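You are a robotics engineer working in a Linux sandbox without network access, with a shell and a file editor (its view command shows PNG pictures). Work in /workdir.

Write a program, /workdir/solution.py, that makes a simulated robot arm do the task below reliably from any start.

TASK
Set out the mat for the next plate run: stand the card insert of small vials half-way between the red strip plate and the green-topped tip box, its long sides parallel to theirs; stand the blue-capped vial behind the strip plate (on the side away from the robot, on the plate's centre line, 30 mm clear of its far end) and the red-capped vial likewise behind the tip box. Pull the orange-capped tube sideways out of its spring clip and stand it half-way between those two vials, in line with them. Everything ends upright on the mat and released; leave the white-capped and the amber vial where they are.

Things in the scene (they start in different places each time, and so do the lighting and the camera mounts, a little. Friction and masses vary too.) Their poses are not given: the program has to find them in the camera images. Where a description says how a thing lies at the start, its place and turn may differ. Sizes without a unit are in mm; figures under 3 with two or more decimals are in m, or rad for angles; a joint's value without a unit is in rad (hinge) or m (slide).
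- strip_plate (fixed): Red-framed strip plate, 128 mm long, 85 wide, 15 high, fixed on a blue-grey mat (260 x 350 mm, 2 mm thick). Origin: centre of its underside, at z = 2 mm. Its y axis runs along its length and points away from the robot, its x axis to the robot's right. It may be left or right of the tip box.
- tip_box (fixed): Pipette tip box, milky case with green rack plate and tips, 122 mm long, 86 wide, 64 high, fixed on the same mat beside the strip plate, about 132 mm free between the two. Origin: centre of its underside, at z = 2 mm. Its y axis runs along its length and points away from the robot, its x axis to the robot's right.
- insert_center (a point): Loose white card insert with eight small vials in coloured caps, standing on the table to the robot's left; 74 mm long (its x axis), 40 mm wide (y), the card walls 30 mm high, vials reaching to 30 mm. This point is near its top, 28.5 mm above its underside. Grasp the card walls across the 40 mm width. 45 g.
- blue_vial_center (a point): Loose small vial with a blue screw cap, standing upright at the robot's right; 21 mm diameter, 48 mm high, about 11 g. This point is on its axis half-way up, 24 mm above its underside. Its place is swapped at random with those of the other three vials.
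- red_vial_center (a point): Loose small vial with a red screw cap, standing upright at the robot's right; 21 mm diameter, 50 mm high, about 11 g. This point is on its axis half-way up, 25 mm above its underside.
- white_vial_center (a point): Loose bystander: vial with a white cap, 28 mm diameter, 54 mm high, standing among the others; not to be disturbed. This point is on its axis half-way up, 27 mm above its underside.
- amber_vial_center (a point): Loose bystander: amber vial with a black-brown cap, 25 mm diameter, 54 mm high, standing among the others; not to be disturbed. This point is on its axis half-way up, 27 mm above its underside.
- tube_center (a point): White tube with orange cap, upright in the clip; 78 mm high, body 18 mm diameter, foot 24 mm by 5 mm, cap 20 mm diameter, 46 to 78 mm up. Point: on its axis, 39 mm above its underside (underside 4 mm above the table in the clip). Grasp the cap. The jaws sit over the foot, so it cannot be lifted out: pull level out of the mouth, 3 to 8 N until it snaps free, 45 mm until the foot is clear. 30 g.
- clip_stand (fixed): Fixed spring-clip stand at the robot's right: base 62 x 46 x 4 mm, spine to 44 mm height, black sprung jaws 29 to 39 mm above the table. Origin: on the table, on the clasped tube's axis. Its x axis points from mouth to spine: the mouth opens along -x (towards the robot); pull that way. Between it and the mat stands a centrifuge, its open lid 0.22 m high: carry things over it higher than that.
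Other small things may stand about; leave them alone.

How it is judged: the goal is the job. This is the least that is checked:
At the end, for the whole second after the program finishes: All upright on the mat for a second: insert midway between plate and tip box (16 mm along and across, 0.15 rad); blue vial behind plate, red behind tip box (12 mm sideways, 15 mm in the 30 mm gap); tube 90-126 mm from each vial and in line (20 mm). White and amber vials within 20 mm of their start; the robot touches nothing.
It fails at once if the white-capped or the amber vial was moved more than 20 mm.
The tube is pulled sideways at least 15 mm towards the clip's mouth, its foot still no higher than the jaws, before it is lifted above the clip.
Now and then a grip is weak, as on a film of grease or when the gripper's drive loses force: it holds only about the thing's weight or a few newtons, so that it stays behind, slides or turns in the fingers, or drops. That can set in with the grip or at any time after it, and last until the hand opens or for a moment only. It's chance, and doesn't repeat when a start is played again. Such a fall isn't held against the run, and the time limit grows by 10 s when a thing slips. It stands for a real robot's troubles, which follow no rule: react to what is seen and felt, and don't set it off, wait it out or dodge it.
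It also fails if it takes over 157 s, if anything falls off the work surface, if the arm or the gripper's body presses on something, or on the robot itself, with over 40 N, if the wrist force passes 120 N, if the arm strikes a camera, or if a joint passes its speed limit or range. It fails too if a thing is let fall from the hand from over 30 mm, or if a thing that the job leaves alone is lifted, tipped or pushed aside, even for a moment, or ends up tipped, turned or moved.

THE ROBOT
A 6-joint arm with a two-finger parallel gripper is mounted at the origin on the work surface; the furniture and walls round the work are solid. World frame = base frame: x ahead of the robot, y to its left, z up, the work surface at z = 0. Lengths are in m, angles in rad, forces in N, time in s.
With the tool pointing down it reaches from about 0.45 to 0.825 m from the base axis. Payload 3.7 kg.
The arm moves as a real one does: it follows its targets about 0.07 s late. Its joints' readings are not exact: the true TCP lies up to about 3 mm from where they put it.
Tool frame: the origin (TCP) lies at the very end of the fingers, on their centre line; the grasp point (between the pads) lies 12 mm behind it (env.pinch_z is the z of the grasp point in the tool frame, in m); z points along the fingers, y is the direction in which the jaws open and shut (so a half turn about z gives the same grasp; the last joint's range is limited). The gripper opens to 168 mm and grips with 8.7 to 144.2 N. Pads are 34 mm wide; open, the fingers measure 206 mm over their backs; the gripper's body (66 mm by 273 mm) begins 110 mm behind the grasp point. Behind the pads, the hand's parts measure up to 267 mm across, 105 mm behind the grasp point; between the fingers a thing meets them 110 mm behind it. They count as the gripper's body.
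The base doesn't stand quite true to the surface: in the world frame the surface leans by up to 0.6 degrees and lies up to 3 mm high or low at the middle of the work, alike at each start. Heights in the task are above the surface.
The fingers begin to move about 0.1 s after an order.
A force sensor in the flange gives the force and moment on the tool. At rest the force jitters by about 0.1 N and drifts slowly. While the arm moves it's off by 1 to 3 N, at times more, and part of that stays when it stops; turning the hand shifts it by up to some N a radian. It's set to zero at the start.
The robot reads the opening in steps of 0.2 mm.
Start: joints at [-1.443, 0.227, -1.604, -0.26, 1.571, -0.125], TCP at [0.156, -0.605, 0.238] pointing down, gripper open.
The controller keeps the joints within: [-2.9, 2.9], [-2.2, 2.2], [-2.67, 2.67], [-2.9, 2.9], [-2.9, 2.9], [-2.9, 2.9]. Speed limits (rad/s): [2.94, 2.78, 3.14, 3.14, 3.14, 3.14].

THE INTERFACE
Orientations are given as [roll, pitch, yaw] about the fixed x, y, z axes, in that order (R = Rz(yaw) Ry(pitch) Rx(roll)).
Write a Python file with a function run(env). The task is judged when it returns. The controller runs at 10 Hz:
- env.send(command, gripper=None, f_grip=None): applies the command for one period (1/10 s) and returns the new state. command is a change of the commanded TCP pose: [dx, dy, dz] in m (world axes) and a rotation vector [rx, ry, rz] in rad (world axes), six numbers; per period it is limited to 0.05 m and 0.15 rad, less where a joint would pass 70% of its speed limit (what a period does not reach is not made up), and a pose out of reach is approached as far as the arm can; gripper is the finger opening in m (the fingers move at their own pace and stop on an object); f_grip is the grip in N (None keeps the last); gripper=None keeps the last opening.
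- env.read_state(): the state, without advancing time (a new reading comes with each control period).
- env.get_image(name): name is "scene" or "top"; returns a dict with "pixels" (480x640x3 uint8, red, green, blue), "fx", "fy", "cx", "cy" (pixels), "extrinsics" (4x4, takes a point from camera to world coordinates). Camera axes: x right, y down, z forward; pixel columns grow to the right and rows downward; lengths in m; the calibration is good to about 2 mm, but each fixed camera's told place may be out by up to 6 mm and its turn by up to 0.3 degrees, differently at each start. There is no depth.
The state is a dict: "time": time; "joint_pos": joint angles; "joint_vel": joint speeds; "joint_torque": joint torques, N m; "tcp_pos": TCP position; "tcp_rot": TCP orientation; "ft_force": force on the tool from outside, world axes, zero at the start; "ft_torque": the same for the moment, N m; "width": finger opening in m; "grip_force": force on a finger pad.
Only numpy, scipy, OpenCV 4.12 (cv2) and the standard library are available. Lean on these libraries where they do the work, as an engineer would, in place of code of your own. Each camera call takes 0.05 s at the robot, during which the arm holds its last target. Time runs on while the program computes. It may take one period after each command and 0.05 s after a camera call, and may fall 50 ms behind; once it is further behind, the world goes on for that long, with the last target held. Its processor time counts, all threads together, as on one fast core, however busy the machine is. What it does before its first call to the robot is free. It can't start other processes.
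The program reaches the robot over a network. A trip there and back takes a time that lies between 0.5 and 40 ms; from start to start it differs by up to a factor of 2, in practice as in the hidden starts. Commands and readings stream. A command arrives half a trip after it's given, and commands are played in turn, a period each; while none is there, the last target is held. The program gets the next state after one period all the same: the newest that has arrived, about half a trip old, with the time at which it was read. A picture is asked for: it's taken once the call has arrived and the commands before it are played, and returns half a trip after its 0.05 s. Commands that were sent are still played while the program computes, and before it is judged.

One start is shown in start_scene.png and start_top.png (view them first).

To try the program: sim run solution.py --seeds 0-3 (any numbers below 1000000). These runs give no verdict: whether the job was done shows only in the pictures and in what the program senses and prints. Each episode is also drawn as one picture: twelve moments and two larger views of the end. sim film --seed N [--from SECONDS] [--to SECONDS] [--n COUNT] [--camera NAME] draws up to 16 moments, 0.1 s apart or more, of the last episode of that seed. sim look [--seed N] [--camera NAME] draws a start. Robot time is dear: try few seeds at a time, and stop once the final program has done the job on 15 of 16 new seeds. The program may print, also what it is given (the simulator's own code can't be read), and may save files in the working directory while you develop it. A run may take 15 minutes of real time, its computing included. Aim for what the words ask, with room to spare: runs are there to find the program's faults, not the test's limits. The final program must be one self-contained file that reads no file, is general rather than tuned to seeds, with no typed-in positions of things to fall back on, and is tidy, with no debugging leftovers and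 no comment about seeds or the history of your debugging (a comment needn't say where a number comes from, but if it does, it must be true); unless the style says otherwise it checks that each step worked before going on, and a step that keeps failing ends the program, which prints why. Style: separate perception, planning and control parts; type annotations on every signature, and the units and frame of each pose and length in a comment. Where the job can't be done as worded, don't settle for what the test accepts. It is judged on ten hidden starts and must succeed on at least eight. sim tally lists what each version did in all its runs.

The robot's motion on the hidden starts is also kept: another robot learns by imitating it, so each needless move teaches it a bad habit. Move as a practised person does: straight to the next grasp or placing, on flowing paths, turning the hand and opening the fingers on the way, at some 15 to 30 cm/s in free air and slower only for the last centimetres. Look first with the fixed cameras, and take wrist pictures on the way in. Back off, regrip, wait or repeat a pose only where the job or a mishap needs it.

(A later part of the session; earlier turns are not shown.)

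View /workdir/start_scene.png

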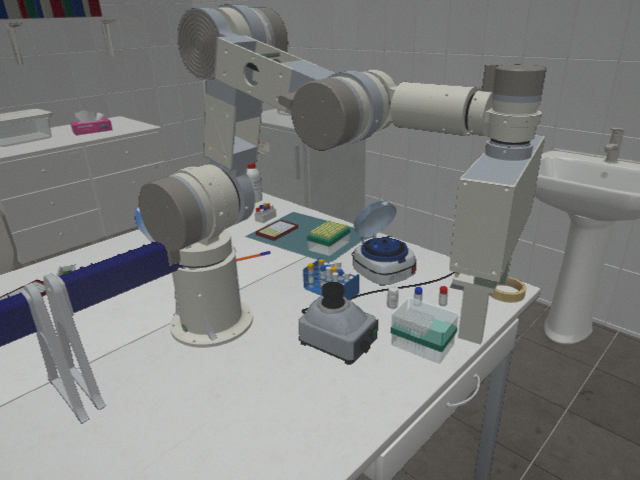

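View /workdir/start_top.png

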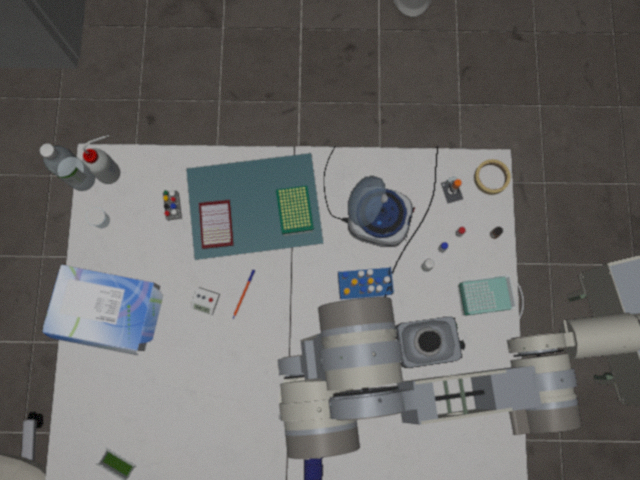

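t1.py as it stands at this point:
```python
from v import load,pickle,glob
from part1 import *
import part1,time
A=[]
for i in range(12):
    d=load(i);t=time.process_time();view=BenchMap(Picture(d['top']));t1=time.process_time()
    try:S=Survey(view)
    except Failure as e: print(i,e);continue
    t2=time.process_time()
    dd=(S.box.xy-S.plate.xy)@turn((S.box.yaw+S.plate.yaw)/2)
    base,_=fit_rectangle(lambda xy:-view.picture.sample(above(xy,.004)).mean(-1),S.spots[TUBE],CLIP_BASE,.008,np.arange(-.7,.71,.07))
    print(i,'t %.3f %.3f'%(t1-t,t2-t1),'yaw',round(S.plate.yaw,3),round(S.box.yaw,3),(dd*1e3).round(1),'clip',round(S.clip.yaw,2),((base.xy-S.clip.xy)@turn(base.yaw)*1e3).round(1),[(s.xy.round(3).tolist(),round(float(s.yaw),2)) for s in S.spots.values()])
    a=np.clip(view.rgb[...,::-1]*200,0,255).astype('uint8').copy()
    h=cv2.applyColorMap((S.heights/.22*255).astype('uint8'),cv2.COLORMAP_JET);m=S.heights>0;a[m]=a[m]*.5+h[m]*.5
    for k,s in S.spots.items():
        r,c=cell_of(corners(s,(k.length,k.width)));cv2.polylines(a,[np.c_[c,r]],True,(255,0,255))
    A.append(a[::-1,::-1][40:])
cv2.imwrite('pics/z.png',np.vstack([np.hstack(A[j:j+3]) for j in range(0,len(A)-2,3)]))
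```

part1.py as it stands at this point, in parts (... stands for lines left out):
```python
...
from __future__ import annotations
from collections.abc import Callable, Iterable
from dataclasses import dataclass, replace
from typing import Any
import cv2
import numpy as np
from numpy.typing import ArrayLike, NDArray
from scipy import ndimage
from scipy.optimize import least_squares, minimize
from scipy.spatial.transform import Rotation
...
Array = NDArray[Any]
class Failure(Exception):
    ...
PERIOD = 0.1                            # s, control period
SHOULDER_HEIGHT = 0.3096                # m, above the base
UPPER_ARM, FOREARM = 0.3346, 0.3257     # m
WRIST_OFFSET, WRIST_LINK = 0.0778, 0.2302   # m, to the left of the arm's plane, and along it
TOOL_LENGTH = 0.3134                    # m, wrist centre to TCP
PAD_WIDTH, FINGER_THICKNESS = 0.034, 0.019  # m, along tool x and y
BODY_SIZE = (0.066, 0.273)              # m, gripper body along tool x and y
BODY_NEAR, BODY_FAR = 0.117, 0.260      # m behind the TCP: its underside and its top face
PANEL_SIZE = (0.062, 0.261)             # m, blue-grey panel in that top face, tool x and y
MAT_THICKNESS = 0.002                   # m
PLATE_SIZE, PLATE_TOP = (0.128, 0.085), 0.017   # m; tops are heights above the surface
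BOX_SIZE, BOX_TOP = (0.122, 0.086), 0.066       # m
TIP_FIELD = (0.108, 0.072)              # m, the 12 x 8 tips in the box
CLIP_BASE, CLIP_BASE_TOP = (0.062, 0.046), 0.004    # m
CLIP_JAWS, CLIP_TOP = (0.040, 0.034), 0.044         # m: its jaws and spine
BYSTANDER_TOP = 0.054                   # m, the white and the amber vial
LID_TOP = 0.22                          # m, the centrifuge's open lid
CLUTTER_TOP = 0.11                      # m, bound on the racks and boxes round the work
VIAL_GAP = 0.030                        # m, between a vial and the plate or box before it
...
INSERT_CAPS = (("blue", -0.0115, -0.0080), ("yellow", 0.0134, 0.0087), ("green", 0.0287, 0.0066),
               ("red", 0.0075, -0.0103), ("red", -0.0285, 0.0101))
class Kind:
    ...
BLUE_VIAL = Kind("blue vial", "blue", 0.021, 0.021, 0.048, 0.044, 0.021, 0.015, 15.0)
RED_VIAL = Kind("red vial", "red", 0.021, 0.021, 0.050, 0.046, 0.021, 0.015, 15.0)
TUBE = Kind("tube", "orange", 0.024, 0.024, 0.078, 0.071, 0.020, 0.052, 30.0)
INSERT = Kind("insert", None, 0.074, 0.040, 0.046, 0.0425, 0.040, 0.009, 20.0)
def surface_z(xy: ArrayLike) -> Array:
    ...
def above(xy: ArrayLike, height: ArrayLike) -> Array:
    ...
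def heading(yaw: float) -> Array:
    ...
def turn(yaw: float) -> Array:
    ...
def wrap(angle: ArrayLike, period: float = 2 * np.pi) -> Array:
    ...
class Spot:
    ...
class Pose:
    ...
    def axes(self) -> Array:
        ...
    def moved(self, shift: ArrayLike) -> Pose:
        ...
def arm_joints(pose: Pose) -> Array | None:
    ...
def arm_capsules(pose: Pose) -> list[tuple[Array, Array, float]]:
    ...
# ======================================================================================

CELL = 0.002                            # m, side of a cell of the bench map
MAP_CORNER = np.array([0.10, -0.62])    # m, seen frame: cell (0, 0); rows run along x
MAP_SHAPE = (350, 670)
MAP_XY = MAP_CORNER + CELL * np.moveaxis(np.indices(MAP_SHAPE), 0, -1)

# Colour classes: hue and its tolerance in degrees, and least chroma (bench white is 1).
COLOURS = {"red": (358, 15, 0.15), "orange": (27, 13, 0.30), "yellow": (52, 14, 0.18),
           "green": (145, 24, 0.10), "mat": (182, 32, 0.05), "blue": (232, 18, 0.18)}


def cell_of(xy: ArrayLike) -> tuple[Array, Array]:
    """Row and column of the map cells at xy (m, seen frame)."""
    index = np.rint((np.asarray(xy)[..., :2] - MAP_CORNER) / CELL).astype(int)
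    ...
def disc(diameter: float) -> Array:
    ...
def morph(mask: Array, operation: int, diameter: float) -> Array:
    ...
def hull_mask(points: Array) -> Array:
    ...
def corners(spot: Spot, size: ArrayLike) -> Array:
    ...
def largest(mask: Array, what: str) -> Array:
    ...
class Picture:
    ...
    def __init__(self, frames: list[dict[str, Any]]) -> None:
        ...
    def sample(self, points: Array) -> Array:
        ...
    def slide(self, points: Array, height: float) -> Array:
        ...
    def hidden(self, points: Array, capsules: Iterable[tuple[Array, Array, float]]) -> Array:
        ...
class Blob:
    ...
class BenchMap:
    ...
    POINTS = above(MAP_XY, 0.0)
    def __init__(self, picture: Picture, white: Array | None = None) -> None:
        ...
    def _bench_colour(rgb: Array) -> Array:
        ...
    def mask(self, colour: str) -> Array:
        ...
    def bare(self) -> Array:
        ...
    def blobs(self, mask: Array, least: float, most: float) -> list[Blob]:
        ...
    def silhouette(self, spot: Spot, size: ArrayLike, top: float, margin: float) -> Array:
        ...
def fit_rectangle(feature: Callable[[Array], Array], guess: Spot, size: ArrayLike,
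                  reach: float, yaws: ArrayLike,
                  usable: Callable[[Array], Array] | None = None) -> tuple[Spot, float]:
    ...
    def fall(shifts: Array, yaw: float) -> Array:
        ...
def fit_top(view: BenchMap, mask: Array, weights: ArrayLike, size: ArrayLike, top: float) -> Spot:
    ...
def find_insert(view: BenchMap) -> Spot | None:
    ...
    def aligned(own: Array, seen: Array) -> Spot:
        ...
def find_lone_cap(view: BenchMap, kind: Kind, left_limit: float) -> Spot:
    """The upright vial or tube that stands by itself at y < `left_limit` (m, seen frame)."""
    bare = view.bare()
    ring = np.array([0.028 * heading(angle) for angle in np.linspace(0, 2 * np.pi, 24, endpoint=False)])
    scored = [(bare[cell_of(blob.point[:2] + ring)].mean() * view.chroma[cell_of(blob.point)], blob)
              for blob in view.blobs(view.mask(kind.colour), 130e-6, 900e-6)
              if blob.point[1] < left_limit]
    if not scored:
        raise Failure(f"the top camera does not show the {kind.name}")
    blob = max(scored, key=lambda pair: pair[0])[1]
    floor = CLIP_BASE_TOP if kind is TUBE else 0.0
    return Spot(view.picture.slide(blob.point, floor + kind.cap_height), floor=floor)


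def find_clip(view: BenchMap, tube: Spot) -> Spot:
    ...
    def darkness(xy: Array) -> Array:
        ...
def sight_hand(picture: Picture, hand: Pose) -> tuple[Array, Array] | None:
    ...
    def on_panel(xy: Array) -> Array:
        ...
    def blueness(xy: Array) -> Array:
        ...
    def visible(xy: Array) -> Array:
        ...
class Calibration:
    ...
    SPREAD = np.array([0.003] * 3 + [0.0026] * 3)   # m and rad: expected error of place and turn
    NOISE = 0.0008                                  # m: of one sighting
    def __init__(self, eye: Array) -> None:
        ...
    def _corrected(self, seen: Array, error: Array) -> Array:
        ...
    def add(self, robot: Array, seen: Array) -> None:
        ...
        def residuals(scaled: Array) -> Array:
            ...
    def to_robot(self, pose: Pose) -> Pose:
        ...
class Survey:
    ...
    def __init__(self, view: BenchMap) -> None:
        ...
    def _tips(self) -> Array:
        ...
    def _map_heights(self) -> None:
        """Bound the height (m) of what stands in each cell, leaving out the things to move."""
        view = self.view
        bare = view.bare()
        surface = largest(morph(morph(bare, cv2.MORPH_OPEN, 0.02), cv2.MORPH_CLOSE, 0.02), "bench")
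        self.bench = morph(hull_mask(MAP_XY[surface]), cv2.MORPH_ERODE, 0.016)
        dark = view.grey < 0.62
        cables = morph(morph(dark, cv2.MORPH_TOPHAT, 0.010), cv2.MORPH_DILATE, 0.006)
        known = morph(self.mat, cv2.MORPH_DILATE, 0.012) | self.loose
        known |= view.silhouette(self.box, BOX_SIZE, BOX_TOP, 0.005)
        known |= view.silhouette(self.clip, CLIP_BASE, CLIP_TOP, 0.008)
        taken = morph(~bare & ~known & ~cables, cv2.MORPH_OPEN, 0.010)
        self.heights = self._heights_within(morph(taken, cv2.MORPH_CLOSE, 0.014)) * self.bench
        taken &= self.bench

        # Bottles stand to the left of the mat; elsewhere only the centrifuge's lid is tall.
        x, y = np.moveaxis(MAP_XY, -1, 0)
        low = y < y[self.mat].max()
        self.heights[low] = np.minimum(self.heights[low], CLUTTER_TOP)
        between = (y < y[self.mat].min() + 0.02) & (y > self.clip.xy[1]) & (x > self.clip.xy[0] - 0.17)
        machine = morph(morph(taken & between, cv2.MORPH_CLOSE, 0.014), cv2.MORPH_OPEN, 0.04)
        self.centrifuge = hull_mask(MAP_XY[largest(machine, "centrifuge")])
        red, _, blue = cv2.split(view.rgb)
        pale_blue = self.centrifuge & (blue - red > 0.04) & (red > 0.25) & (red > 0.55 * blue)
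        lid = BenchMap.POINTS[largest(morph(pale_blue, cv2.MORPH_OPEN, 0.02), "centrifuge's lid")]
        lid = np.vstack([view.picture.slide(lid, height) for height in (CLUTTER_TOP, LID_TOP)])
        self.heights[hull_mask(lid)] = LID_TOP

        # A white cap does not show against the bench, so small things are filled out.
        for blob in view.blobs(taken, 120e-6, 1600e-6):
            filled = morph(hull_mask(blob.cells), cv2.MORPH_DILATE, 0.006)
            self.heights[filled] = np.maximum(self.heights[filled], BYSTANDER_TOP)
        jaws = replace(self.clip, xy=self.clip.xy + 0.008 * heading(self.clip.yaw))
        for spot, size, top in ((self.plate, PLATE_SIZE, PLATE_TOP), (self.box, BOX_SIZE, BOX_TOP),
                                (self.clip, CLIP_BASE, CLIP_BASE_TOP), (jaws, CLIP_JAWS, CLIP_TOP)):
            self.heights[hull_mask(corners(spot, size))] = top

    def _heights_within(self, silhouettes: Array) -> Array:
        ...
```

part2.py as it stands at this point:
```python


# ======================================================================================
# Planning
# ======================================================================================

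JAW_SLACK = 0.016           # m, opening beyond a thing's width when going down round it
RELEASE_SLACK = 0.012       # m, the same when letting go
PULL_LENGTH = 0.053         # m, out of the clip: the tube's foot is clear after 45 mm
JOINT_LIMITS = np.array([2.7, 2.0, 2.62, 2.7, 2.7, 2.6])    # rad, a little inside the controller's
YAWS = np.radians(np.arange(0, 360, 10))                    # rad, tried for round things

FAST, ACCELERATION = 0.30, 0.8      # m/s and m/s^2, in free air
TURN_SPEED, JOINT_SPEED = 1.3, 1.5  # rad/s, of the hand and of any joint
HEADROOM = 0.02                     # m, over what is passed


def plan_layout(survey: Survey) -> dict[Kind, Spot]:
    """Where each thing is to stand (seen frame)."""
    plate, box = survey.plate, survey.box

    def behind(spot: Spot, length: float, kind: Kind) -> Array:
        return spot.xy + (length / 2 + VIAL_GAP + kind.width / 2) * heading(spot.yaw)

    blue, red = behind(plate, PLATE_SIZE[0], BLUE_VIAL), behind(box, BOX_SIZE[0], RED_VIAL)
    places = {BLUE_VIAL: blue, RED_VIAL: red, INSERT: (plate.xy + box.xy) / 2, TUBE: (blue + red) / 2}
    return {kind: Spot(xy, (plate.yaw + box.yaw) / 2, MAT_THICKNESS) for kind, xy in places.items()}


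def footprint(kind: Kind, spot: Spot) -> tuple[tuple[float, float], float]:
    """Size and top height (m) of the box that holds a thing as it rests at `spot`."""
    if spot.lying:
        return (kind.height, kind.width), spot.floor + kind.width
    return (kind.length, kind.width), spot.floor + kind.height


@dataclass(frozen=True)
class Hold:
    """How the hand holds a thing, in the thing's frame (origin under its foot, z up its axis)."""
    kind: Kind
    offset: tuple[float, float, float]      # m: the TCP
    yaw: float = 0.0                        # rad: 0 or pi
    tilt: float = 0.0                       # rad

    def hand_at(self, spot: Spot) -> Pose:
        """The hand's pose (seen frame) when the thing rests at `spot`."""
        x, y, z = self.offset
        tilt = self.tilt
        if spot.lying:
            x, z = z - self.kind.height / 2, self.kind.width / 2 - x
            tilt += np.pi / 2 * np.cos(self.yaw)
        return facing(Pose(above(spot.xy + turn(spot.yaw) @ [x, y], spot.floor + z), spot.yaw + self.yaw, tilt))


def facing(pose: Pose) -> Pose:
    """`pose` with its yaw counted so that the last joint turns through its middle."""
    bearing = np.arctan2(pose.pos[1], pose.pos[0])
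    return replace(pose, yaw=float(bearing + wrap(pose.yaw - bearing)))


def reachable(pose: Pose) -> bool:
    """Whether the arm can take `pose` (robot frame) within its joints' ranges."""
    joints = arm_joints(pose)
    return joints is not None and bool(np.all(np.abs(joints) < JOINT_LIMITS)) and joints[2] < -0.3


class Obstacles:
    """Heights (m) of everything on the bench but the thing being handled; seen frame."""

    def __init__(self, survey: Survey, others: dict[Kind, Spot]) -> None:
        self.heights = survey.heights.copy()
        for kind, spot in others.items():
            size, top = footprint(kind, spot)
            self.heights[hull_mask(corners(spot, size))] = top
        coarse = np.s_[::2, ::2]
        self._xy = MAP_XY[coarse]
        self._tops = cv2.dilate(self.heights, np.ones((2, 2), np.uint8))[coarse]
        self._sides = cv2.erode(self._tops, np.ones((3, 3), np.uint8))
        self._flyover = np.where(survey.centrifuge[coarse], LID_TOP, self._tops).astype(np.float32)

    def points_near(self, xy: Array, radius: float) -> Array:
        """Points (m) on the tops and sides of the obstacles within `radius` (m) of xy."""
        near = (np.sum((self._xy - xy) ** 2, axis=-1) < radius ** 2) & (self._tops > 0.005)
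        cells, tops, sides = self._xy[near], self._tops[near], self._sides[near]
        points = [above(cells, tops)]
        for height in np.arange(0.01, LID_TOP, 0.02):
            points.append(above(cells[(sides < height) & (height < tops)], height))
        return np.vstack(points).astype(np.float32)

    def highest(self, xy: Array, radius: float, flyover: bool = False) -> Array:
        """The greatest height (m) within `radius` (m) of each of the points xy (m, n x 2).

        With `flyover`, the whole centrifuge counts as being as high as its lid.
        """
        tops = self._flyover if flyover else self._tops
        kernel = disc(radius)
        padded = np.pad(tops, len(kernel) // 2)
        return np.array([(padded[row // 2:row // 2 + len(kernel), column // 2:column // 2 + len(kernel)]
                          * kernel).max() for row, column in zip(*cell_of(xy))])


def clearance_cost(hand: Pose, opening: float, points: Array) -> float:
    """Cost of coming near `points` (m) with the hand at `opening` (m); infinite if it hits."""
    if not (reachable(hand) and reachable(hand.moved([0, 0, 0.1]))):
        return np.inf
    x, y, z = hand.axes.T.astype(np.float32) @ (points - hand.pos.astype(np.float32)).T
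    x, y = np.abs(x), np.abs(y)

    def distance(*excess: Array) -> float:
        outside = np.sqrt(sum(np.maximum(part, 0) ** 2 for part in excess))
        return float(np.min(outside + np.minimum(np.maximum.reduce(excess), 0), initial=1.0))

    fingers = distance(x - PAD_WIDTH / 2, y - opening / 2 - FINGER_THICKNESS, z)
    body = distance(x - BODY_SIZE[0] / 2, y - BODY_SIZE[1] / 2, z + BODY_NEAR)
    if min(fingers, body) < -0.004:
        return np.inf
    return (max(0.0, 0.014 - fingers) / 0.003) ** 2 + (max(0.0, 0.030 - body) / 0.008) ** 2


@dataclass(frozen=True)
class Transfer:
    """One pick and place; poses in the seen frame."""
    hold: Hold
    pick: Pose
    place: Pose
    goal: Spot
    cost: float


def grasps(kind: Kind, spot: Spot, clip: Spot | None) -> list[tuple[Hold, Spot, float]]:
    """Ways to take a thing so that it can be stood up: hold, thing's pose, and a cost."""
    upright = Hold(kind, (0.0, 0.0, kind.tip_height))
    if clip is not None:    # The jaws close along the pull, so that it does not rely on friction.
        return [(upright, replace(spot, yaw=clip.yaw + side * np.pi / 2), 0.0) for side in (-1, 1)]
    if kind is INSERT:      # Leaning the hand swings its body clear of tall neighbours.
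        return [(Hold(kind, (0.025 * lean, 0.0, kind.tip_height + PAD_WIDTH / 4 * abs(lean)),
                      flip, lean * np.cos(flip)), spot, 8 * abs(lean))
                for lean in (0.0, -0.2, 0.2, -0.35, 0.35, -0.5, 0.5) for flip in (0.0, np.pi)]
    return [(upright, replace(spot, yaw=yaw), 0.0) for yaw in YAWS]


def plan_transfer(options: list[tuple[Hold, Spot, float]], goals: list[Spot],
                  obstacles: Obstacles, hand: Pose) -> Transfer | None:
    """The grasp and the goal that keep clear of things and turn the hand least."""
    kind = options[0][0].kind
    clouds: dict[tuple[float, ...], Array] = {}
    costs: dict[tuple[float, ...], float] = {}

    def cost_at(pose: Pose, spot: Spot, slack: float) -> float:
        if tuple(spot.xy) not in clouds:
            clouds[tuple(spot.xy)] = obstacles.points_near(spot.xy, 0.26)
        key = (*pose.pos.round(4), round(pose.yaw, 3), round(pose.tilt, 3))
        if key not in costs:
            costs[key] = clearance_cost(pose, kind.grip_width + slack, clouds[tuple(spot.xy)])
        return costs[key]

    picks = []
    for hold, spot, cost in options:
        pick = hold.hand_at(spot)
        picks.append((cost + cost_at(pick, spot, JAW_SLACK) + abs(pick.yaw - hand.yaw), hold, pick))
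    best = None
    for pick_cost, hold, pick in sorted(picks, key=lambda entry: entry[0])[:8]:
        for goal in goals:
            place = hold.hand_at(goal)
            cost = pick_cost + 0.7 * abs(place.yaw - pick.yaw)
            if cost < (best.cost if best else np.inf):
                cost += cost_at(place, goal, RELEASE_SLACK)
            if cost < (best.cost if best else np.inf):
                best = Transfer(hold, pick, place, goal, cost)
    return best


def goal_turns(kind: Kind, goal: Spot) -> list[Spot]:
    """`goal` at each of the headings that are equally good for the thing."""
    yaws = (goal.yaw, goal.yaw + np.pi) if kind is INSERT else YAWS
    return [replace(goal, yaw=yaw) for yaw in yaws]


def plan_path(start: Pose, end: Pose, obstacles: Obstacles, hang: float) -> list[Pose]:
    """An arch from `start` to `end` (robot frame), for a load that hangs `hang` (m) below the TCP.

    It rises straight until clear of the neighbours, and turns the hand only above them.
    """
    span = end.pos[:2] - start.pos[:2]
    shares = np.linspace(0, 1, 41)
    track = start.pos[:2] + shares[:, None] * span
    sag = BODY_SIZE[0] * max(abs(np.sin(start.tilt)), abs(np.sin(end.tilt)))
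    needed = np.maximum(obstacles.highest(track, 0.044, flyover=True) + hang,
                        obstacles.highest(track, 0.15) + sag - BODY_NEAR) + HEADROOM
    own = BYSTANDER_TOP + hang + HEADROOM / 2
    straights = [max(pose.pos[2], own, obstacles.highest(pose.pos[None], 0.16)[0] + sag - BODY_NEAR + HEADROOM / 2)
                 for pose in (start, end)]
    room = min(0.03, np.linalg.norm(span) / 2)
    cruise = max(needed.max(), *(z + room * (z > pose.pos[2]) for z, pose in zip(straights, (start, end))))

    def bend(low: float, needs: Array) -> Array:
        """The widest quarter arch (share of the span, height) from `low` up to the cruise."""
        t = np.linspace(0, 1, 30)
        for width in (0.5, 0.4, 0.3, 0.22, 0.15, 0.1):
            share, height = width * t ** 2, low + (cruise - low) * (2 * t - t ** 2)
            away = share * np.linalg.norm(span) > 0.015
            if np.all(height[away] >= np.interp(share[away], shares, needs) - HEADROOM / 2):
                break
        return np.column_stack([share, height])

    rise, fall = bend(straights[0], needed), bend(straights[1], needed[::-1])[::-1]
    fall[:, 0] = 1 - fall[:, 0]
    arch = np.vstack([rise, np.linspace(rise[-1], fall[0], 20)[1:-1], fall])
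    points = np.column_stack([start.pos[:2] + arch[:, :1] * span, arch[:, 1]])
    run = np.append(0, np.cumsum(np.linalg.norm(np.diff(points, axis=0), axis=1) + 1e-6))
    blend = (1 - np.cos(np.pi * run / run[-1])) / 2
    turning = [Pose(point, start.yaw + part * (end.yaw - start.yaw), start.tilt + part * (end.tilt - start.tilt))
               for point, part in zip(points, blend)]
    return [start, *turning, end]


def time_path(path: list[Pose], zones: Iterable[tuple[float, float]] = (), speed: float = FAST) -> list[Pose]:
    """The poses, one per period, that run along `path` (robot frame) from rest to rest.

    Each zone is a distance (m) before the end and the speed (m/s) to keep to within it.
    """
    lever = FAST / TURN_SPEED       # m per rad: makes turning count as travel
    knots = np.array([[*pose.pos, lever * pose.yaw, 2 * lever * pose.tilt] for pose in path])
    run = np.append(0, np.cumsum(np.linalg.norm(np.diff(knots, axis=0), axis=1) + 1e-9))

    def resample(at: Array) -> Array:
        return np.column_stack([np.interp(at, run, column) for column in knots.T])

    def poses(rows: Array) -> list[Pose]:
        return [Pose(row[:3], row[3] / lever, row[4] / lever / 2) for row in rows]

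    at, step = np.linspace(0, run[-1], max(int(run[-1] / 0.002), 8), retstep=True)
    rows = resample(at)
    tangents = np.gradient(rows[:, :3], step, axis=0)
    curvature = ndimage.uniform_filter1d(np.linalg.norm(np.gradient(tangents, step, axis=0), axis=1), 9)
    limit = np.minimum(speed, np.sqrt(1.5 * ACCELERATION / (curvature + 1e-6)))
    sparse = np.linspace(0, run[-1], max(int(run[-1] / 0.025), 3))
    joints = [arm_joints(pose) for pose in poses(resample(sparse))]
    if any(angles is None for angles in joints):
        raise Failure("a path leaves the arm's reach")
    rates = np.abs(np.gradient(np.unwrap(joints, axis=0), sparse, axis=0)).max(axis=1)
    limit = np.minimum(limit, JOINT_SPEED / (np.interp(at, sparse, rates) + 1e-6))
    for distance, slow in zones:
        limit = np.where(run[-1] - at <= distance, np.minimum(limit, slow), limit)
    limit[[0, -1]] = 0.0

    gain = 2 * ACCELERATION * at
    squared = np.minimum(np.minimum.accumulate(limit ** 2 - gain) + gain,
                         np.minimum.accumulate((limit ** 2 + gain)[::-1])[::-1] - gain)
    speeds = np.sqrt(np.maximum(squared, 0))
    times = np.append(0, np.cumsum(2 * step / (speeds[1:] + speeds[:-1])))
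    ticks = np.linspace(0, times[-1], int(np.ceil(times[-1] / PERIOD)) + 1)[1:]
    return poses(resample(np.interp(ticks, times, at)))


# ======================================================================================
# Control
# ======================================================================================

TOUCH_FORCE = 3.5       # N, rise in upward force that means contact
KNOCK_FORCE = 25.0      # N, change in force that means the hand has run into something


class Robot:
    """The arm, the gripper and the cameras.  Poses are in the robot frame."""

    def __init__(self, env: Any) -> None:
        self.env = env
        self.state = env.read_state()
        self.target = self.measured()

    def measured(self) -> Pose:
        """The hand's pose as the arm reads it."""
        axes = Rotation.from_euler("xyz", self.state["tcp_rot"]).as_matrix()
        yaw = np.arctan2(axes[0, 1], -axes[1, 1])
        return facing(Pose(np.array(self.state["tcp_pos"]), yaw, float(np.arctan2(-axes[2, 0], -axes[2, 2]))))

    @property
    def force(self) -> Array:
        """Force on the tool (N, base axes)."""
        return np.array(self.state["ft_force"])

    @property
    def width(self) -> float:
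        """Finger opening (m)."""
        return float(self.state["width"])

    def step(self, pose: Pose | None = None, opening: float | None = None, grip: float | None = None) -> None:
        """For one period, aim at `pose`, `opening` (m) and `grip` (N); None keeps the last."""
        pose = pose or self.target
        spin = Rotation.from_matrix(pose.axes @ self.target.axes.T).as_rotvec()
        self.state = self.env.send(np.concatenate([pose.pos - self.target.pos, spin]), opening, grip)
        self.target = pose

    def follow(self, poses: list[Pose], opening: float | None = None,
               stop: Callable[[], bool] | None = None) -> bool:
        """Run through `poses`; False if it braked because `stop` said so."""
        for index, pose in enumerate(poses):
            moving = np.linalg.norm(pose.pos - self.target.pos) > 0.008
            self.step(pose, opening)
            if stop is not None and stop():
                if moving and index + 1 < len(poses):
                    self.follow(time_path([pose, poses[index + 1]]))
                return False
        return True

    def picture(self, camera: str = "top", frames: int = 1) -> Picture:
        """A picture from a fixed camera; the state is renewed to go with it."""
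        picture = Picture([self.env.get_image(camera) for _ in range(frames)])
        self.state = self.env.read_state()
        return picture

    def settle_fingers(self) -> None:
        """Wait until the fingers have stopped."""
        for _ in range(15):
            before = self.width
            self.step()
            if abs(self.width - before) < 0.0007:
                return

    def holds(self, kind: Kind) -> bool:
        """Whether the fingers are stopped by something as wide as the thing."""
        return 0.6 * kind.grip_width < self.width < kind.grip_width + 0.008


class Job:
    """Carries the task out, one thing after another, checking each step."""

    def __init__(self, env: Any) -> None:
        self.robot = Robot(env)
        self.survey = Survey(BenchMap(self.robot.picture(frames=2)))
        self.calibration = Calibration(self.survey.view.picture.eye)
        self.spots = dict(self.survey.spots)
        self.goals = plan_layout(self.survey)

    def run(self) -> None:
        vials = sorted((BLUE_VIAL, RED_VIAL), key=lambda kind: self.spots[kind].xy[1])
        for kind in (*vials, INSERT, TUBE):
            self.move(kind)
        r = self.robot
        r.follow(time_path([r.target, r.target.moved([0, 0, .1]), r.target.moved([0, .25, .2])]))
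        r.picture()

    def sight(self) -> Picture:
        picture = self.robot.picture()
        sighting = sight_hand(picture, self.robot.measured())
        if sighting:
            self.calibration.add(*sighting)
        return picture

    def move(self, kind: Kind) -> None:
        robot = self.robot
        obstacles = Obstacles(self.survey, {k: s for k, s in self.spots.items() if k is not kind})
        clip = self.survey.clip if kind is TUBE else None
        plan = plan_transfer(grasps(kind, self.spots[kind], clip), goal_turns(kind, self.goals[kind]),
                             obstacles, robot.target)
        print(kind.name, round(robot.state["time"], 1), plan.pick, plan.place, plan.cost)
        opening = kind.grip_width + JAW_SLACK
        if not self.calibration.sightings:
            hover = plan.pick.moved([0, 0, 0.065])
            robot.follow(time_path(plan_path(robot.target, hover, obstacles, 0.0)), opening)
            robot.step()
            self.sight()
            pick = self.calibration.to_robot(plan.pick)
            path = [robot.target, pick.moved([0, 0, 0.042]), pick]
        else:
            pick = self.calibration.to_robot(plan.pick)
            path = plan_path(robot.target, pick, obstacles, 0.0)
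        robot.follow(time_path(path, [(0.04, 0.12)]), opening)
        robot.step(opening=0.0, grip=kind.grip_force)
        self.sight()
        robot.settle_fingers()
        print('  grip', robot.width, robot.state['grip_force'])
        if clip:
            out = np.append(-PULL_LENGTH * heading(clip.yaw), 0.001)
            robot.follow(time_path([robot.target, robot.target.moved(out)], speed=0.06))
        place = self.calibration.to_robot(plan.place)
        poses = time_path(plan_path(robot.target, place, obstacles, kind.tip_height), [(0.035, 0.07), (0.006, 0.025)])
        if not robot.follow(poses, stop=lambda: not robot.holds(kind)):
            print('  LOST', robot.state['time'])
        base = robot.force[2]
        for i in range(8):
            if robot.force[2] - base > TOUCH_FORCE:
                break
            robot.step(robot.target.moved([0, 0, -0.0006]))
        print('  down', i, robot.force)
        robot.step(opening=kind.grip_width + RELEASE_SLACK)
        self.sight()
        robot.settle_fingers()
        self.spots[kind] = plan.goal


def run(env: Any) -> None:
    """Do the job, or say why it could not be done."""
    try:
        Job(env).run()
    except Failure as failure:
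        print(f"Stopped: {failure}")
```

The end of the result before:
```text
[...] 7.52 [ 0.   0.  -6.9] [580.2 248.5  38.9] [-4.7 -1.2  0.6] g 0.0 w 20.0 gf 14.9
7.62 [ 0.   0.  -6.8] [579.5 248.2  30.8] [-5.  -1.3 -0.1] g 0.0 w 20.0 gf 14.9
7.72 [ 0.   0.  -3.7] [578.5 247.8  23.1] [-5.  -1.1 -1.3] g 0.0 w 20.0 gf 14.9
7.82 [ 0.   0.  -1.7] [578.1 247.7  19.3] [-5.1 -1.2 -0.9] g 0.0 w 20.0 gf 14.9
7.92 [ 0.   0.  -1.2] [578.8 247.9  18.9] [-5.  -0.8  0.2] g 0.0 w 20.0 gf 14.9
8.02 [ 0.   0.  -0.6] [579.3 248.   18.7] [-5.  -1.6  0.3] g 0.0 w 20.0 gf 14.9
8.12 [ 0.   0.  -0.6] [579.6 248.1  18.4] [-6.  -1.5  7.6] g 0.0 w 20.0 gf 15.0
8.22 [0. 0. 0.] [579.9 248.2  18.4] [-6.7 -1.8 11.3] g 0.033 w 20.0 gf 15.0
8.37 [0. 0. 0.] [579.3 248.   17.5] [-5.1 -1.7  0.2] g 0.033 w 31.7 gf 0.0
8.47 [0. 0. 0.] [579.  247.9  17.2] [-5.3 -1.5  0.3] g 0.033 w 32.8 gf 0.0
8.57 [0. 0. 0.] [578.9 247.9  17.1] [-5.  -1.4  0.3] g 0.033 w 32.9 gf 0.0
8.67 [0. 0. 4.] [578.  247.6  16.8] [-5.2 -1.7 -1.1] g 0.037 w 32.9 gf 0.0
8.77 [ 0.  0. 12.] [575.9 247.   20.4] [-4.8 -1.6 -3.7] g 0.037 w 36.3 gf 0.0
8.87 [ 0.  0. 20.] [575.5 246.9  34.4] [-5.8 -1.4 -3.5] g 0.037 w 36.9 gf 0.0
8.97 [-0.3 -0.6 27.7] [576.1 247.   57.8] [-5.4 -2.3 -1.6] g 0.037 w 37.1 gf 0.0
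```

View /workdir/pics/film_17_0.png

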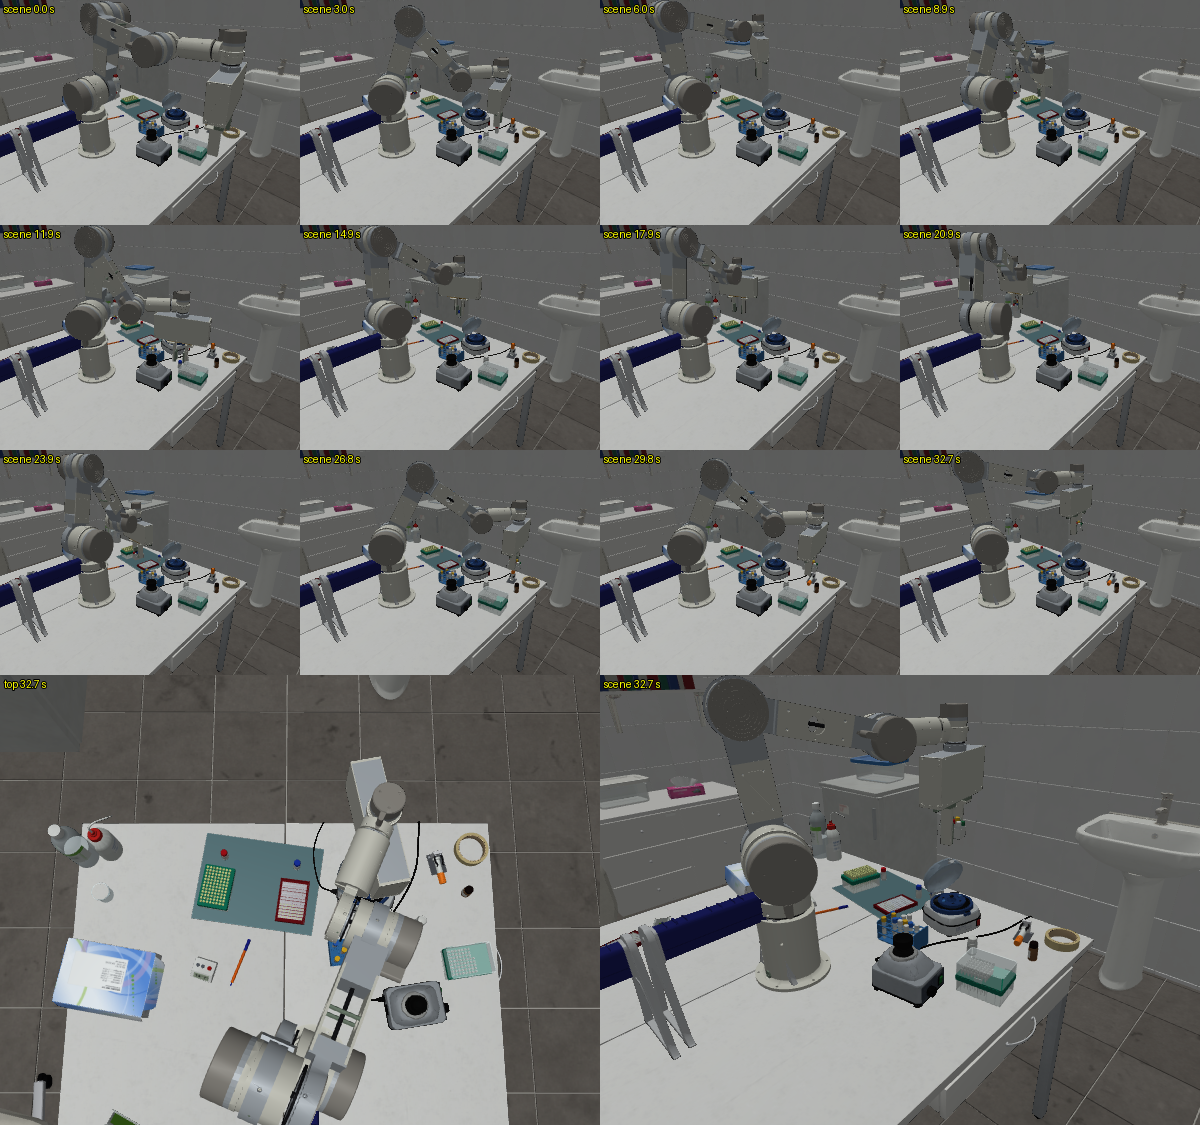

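```bash
cd /workdir; python3 - <<'E'
s=open('part1.py').read()
a=s.index('        dark = view.grey < 0.62');b=s.index('        known = morph(self.mat')
s=s[:a]+'''        without_cables = cv2.morphologyEx(view.grey, cv2.MORPH_CLOSE, disc(0.014))
        solid = (without_cables < 0.88) | morph(view.chroma > 0.12, cv2.MORPH_OPEN, 0.006)
'''+s[b:]
s=s.replace("morph(~bare & ~known & ~cables, cv2.MORPH_OPEN, 0.010)","morph(solid & ~known, cv2.MORPH_OPEN, 0.010)")
s=s.replace('''view.blobs(taken, 120e-6, 1600e-6):
            filled = morph(hull_mask(blob.cells), cv2.MORPH_DILATE, 0.006)
''','''view.blobs(taken, 100e-6, 1600e-6):
            filled = hull_mask(np.vstack([blob.cells, blob.cells.mean(axis=0) + 0.017 * COMPASS]))
''')
s=s.replace('''    ring = np.array([0.028 * heading(angle) for angle in np.linspace(0, 2 * np.pi, 24, endpoint=False)])
''','').replace("blob.point[:2] + ring","blob.point[:2] + 0.028 * COMPASS")
s=s.replace("\n# Colour classes","COMPASS = heading(np.radians(np.arange(0, 360, 15))).T     # unit vectors all round\n\n# Colour classes")
s=s.replace('''    surface = largest(morph(morph(bare, cv2.MORPH_OPEN, 0.02), cv2.MORPH_CLOSE, 0.02), "bench")''','''    surface = largest(morph(morph(view.bare(), cv2.MORPH_OPEN, 0.02), cv2.MORPH_CLOSE, 0.02), "bench")''').replace("        view = self.view\n        bare = view.bare()\n","        view = self.view\n")
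s=s.replace('''self._heights_within(morph(taken, cv2.MORPH_CLOSE, 0.014)) * self.bench''','''self._heights_within(morph(taken, cv2.MORPH_CLOSE, 0.030)) * self.bench''')
open('part1.py','w').write(s)
s=open('part2.py').read()
s=s.replace("RELEASE_SLACK = 0.012","RELEASE_SLACK = 0.016")
s=s.replace("FAST, ACCELERATION = 0.30, 0.8      # m/s and m/s^2, in free air\n","FAST, ACCELERATION = 0.30, 0.7      # m/s and m/s^2, in free air\nGENTLE = 0.3                        # m/s^2, at the ends of a path: the arm sways when pushed harder\n")
s=s.replace("    gain = 2 * ACCELERATION * at\n","    gain = 2 * step * np.cumsum(np.interp(np.minimum(at, run[-1] - at), (0.03, 0.07), (GENTLE, ACCELERATION)))\n")
s=s.replace("""        robot.follow(time_path(path, [(0.04, 0.12)]), opening)
""","""        poses = time_path(path, [(0.04, 0.12)])
        k = next(i for i,p in enumerate(poses) if p.pos[2] > 0.09 or i == len(poses)-1)
        robot.follow(poses[:k]); robot.follow(poses[k:], opening)
""")
s=s.replace("""robot.state['time'])
""","""robot.state['time'])
            robot.follow(time_path([robot.target, replace(robot.target,pos=np.r_[robot.target.pos[:2],.28]), Pose(np.array([.25,-.55,.28]),robot.target.yaw)]))
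            raise Failure('lost')
""")
open('part2.py','w').write(s)
E
cat part1.py part2.py harness.py > dev.py; python3 t1.py | cut -c1-30; sim run dev.py --seeds 0-7 | sed -e 's/Pose(pos=array//g; s/np.float64//g' -E -e 's/([0-9]\.[0-9]{3})[0-9]+/\1/g'
```

View /workdir/pics/z.png

```text
0 t 0.107 0.236 yaw -0.137 -0.
1 t 0.048 0.237 yaw 0.008 0.02
2 t 0.055 0.240 yaw -0.15 -0.1
3 t 0.073 0.229 yaw 0.128 0.13
4 t 0.042 0.250 yaw -0.152 -0.
5 t 0.039 0.251 yaw -0.098 -0.
6 t 0.035 0.258 yaw -0.06 -0.0
7 t 0.044 0.240 yaw -0.045 -0.
8 t 0.035 0.241 yaw 0.08 0.069
9 t 0.035 0.242 yaw 0.099 0.05
10 t 0.034 0.235 yaw -0.086 -0
11 t 0.034 0.238 yaw -0.165 -0
seed 0: ran (40.17 s, 0.15 s of it while the program computed)
  peaks (forces smoothed over 0.04 s; joint_speed as a share of its limit): {'wrist_N': 12.56, 'joint_speed': 0.4}
  printed:
    red vial 0.1 ([ 0.483, -0.316 ,  0.017]), yaw=-1.221, tilt=0.0) ([0.582, 0.249, 0.017]), yaw=-0.349, tilt=0.0) 0.707
      grip 0.020 14.899
      down 2 [-6.429 -1.936  7.085]
    blue vial 9.7 ([ 0.332, -0.306,  0.017]), yaw=0.174, tilt=0.0) ([0.551 , 0.038, 0.018]), yaw=0.349, tilt=0.0) 15.077
      grip 0.020 14.975
      down 1 [-7.900 -4.508  8.497]
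    insert 18.5 ([0.506 , 0.486, 0.007]), yaw=0.231, tilt=(0.0)) ([0.465, 0.159, 0.011]), yaw=-0.157, tilt=(0.0)) 0.389
      grip 0.040 19.922
      down 2 [-6.937  -2.014  7.465]
    tube 26.3 ([ 0.562, -0.368,  0.059]), yaw=-1.370, tilt=0.0) ([0.567, 0.143, 0.054]), yaw=-1.396, tilt=0.0) 1.761
      grip 0.017 29.999
      down 2 [-1.415 -0.039  7.181 ]
    key 105409
seed 1: ran (39.14 s, 0.12 s of it while the program computed)
  peaks (forces smoothed over 0.04 s; joint_speed as a share of its limit): {'wrist_N': 13.95, 'joint_speed': 0.41}
  printed:
    red vial 0.1 ([ 0.390, -0.393,  0.017 ]), yaw=-1.221, tilt=0.0) ([0.531  , 0.299, 0.016]), yaw=-1.110e-16, tilt=0.0) 1.954
      grip 0.020 14.976
      down 2 [-0.015  4.084  7.035]
    blue vial 9.6 ([ 0.318, -0.291,  0.017]), yaw=0.0, tilt=0.0) ([0.564, 0.081, 0.018]), yaw=0.174, tilt=0.0) 1.311
      grip 0.020 14.989
      down 1 [-0.581  5.372   8.723]
    insert 18.6 ([0.512, 0.407, 0.008]), yaw=0.073, tilt=(0.0)) ([0.446, 0.176, 0.011]), yaw=0.132, tilt=(0.0)) 0.142
      grip 0.040 19.913
      down 2 [-0.099  4.995  9.416]
    tube 25.2 ([ 0.555, -0.335,  0.059]), yaw=1.567, tilt=0.0) ([0.548, 0.190, 0.054 ]), yaw=1.570, tilt=0.0) 1.975
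      grip 0.017 29.941
      down 2 [-5.392  6.210   6.980 ]
    key 105201
seed 2: ran (41.15 s, 0.13 s of it while the program computed)
  peaks (forces smoothed over 0.04 s; joint_speed as a share of its limit): {'wrist_N': 13.53, 'joint_speed': 0.37}
  printed:
    red vial 0.1 ([ 0.353, -0.383,  0.017]), yaw=0.349, tilt=0.0) ([0.565, 0.255 , 0.017]), yaw=5.551e-17, tilt=0.0) 2.960
      grip 0.020 14.817
      down 7 [-0.388  1.327  1.380]
    blue vial 10.4 ([ 0.474, -0.284,  0.017]), yaw=1.221, tilt=0.0) ([0.539, 0.037 , 0.018]), yaw=0.698, tilt=0.0) 17.829
      grip 0.020 14.986
      down 2 [-2.892  2.116 10.369]
    insert 19.5 ([0.562, 0.420, 0.008 ]), yaw=0.401, tilt=(0.0)) ([0.450, 0.161 , 0.011]), yaw=-0.148, tilt=(0.0)) 0.681
      grip 0.040 19.898
      down 2 [-2.215  0.380  7.384]
    tube 27.0 ([ 0.571, -0.362,  0.059 ]), yaw=-1.533, tilt=0.0) ([0.552 , 0.146, 0.054]), yaw=-1.570, tilt=0.0) 1.943
      grip 0.017 29.982
      down 4 [-3.402 -0.697 11.074]
    key 91371
seed 3: ran (39.33 s, 0.32 s of it while the program computed)
  peaks (forces smoothed over 0.04 s; joint_speed as a share of its limit): {'wrist_N': 13.93, 'joint_speed': 0.38}
  printed:
    red vial 0.1 ([ 0.372, -0.412,  0.017]), yaw=-1.221, tilt=0.0) ([0.531, 0.272, 0.016 ]), yaw=-0.174, tilt=0.0) 1.843
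      grip 0.020 14.976
      down 2 [-2.279 -0.593   6.104]
    blue vial 9.6 ([ 0.400, -0.307,  0.017]), yaw=-0.174, tilt=0.0) ([0.543, 0.051, 0.018]), yaw=0.349, tilt=0.0) 5.424
      grip 0.020 14.970
      down 1 [-2.598  0.217  6.119]
    insert 18.6 ([0.499, 0.383, 0.008]), yaw=0.056, tilt=(0.0)) ([0.434 , 0.160 , 0.011]), yaw=0.016, tilt=(0.0)) 0.320
      grip 0.040 19.947
      down 2 [-2.776 -0.142  7.946]
    tube 25.2 ([ 0.543 , -0.340,  0.059]), yaw=-1.431, tilt=0.0) ([0.537, 0.162, 0.054]), yaw=-1.396, tilt=0.0) 2.005
      grip 0.017 29.955
      down 2 [-1.691 -0.446  6.778]
    key 106639
seed 4: ran (40.05 s, 0.23 s of it while the program computed)
  peaks (forces smoothed over 0.04 s; joint_speed as a share of its limit): {'wrist_N': 16.93, 'joint_speed': 0.44}
  printed:
    blue vial 0.1 ([ 0.433, -0.302,  0.017]), yaw=-1.919, tilt=0.0) ([0.527, 0.112, 0.017]), yaw=-0.349, tilt=0.0) 1.998
      grip 0.020 14.964
      down 2 [ 1.134 -1.436  7.715]
    red vial 9.5 ([ 0.346, -0.233,  0.016]), yaw=-1.396, tilt=0.0) ([0.551, 0.328, 0.016]), yaw=-0.349, tilt=0.0) 2.924
      grip 0.020 14.970
      down 1 [ 1.715 -2.000  8.131]
    insert 18.8 ([0.532, 0.449, 0.007 ]), yaw=0.469, tilt=(0.0)) ([0.437, 0.235, 0.010]), yaw=-0.141, tilt=(0.0)) 1.246
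      grip 0.040 19.970
      down 5 [ 1.182 -1.461 13.010]
    tube 25.7 ([ 0.541, -0.290,  0.058]), yaw=-1.598, tilt=0.0) ([0.539, 0.220, 0.054]), yaw=-1.570, tilt=0.0) 4.658
      grip 0.017 29.931
      down 2 [-2.072  0.782  7.088]
    key 107098
seed 5: ran (40.69 s, 0.12 s of it while the program computed)
  peaks (forces smoothed over 0.04 s; joint_speed as a share of its limit): {'wrist_N': 15.6, 'joint_speed': 0.41}
  printed:
    red vial 0.1 ([ 0.489, -0.357,  0.018]), yaw=-1.221, tilt=0.0) ([0.563, 0.096, 0.017]), yaw=-0.349, tilt=0.0) 0.818
      grip 0.020 14.963
      down 2 [-2.133 -1.712  6.820]
    blue vial 9.1 ([ 0.333, -0.345 ,  0.017]), yaw=0.349, tilt=0.0) ([0.580, 0.306, 0.016 ]), yaw=0.174, tilt=0.0) 1.750
      grip 0.020 14.940
      down 2 [-2.128 -3.206  7.518]
    insert 19.4 ([0.552, 0.434, 0.012]), yaw=-0.481, tilt=(0.5)) ([0.481, 0.209, 0.015]), yaw=-0.090, tilt=(0.5)) 6.244
      grip 0.040 19.941
      down 1 [-1.829 -3.601 15.502]
    tube 26.3 ([ 0.554, -0.312,  0.059]), yaw=1.362, tilt=0.0) ([0.571 , 0.201, 0.054]), yaw=1.396, tilt=0.0) 2.019
      grip 0.018 28.455
      down 2 [ 0.226 -4.181   5.346]
    key 80375
seed 6: ran (40.74 s, 0.12 s of it while the program computed)
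  peaks (forces smoothed over 0.04 s; joint_speed as a share of its limit): {'wrist_N': 16.87, 'joint_speed': 0.51}
  printed:
    blue vial 0.1 ([ 0.478 , -0.391,  0.018]), yaw=-1.221, tilt=0.0) ([0.591, 0.306, 0.016]), yaw=-0.174, tilt=0.0) 0.829
      grip 0.020 15.000
      down 2 [-4.825 -1.575  6.543]
    red vial 9.7 ([ 0.482, -0.313,  0.017]), yaw=0.523, tilt=0.0) ([0.580, 0.089, 0.018]), yaw=0.174, tilt=0.0) 1.834
      grip 0.020 14.944
      down 2 [-6.074 -1.073  9.880 ]
    insert 19.0 ([0.587, 0.416, 0.012 ]), yaw=-0.183, tilt=(0.5)) ([0.495, 0.200, 0.015]), yaw=-0.029, tilt=(0.5)) 5.074
      grip 0.041 19.868
      down 2 [-6.546 -1.258 14.961]
    tube 26.4 ([ 0.589 , -0.291 ,  0.059]), yaw=-1.345, tilt=0.0) ([0.585  , 0.197, 0.054]), yaw=-1.396, tilt=0.0) 1.874
      grip 0.017 22.420
      down 3 [-1.269 -0.106   6.469]
    key 88274
seed 7: ran (40.17 s, 0.14 s of it while the program computed)
  peaks (forces smoothed over 0.04 s; joint_speed as a share of its limit): {'wrist_N': 11.66, 'joint_speed': 0.34}
  printed:
    blue vial 0.1 ([ 0.364, -0.371,  0.017]), yaw=0.174, tilt=0.0) ([0.556, 0.060, 0.018]), yaw=0.349, tilt=0.0) 6.493
      grip 0.020 14.994
      down 2 [-4.254  0.714  7.397]
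    red vial 9.2 ([ 0.462, -0.341   ,  0.017]), yaw=0.872, tilt=0.0) ([0.567 , 0.276, 0.016]), yaw=-1.665e-16, tilt=0.0) 1.521
      grip 0.020 15.000
      down 2 [-4.002  0.751  8.738]
    insert 18.6 ([0.512, 0.456, 0.007]), yaw=0.626, tilt=(0.0)) ([0.459, 0.176 , 0.011]), yaw=-0.077, tilt=(0.0)) 1.119
      grip 0.040 19.971
      down 2 [-2.843  0.685  6.886]
    tube 25.4 ([ 0.546, -0.373,  0.059]), yaw=-1.379, tilt=0.0) ([0.561, 0.168, 0.054]), yaw=-1.396, tilt=0.0) 1.847
      grip 0.017 30.055
      down 7 [ 0.139 -0.097  0.963]
    key 105940
seed 0 drawn, picture: /workdir/pics/film_25_0.png
seed 1 drawn, picture: /workdir/pics/film_25_1.png
seed 2 drawn, picture: /workdir/pics/film_25_2.png
seed 3 drawn, picture: /workdir/pics/film_25_3.png
seed 4 drawn, picture: /workdir/pics/film_25_4.png
seed 5 drawn, picture: /workdir/pics/film_25_5.png
seed 6 drawn, picture: /workdir/pics/film_25_6.png
seed 7 drawn, picture: /workdir/pics/film_25_7.png
8 run
```

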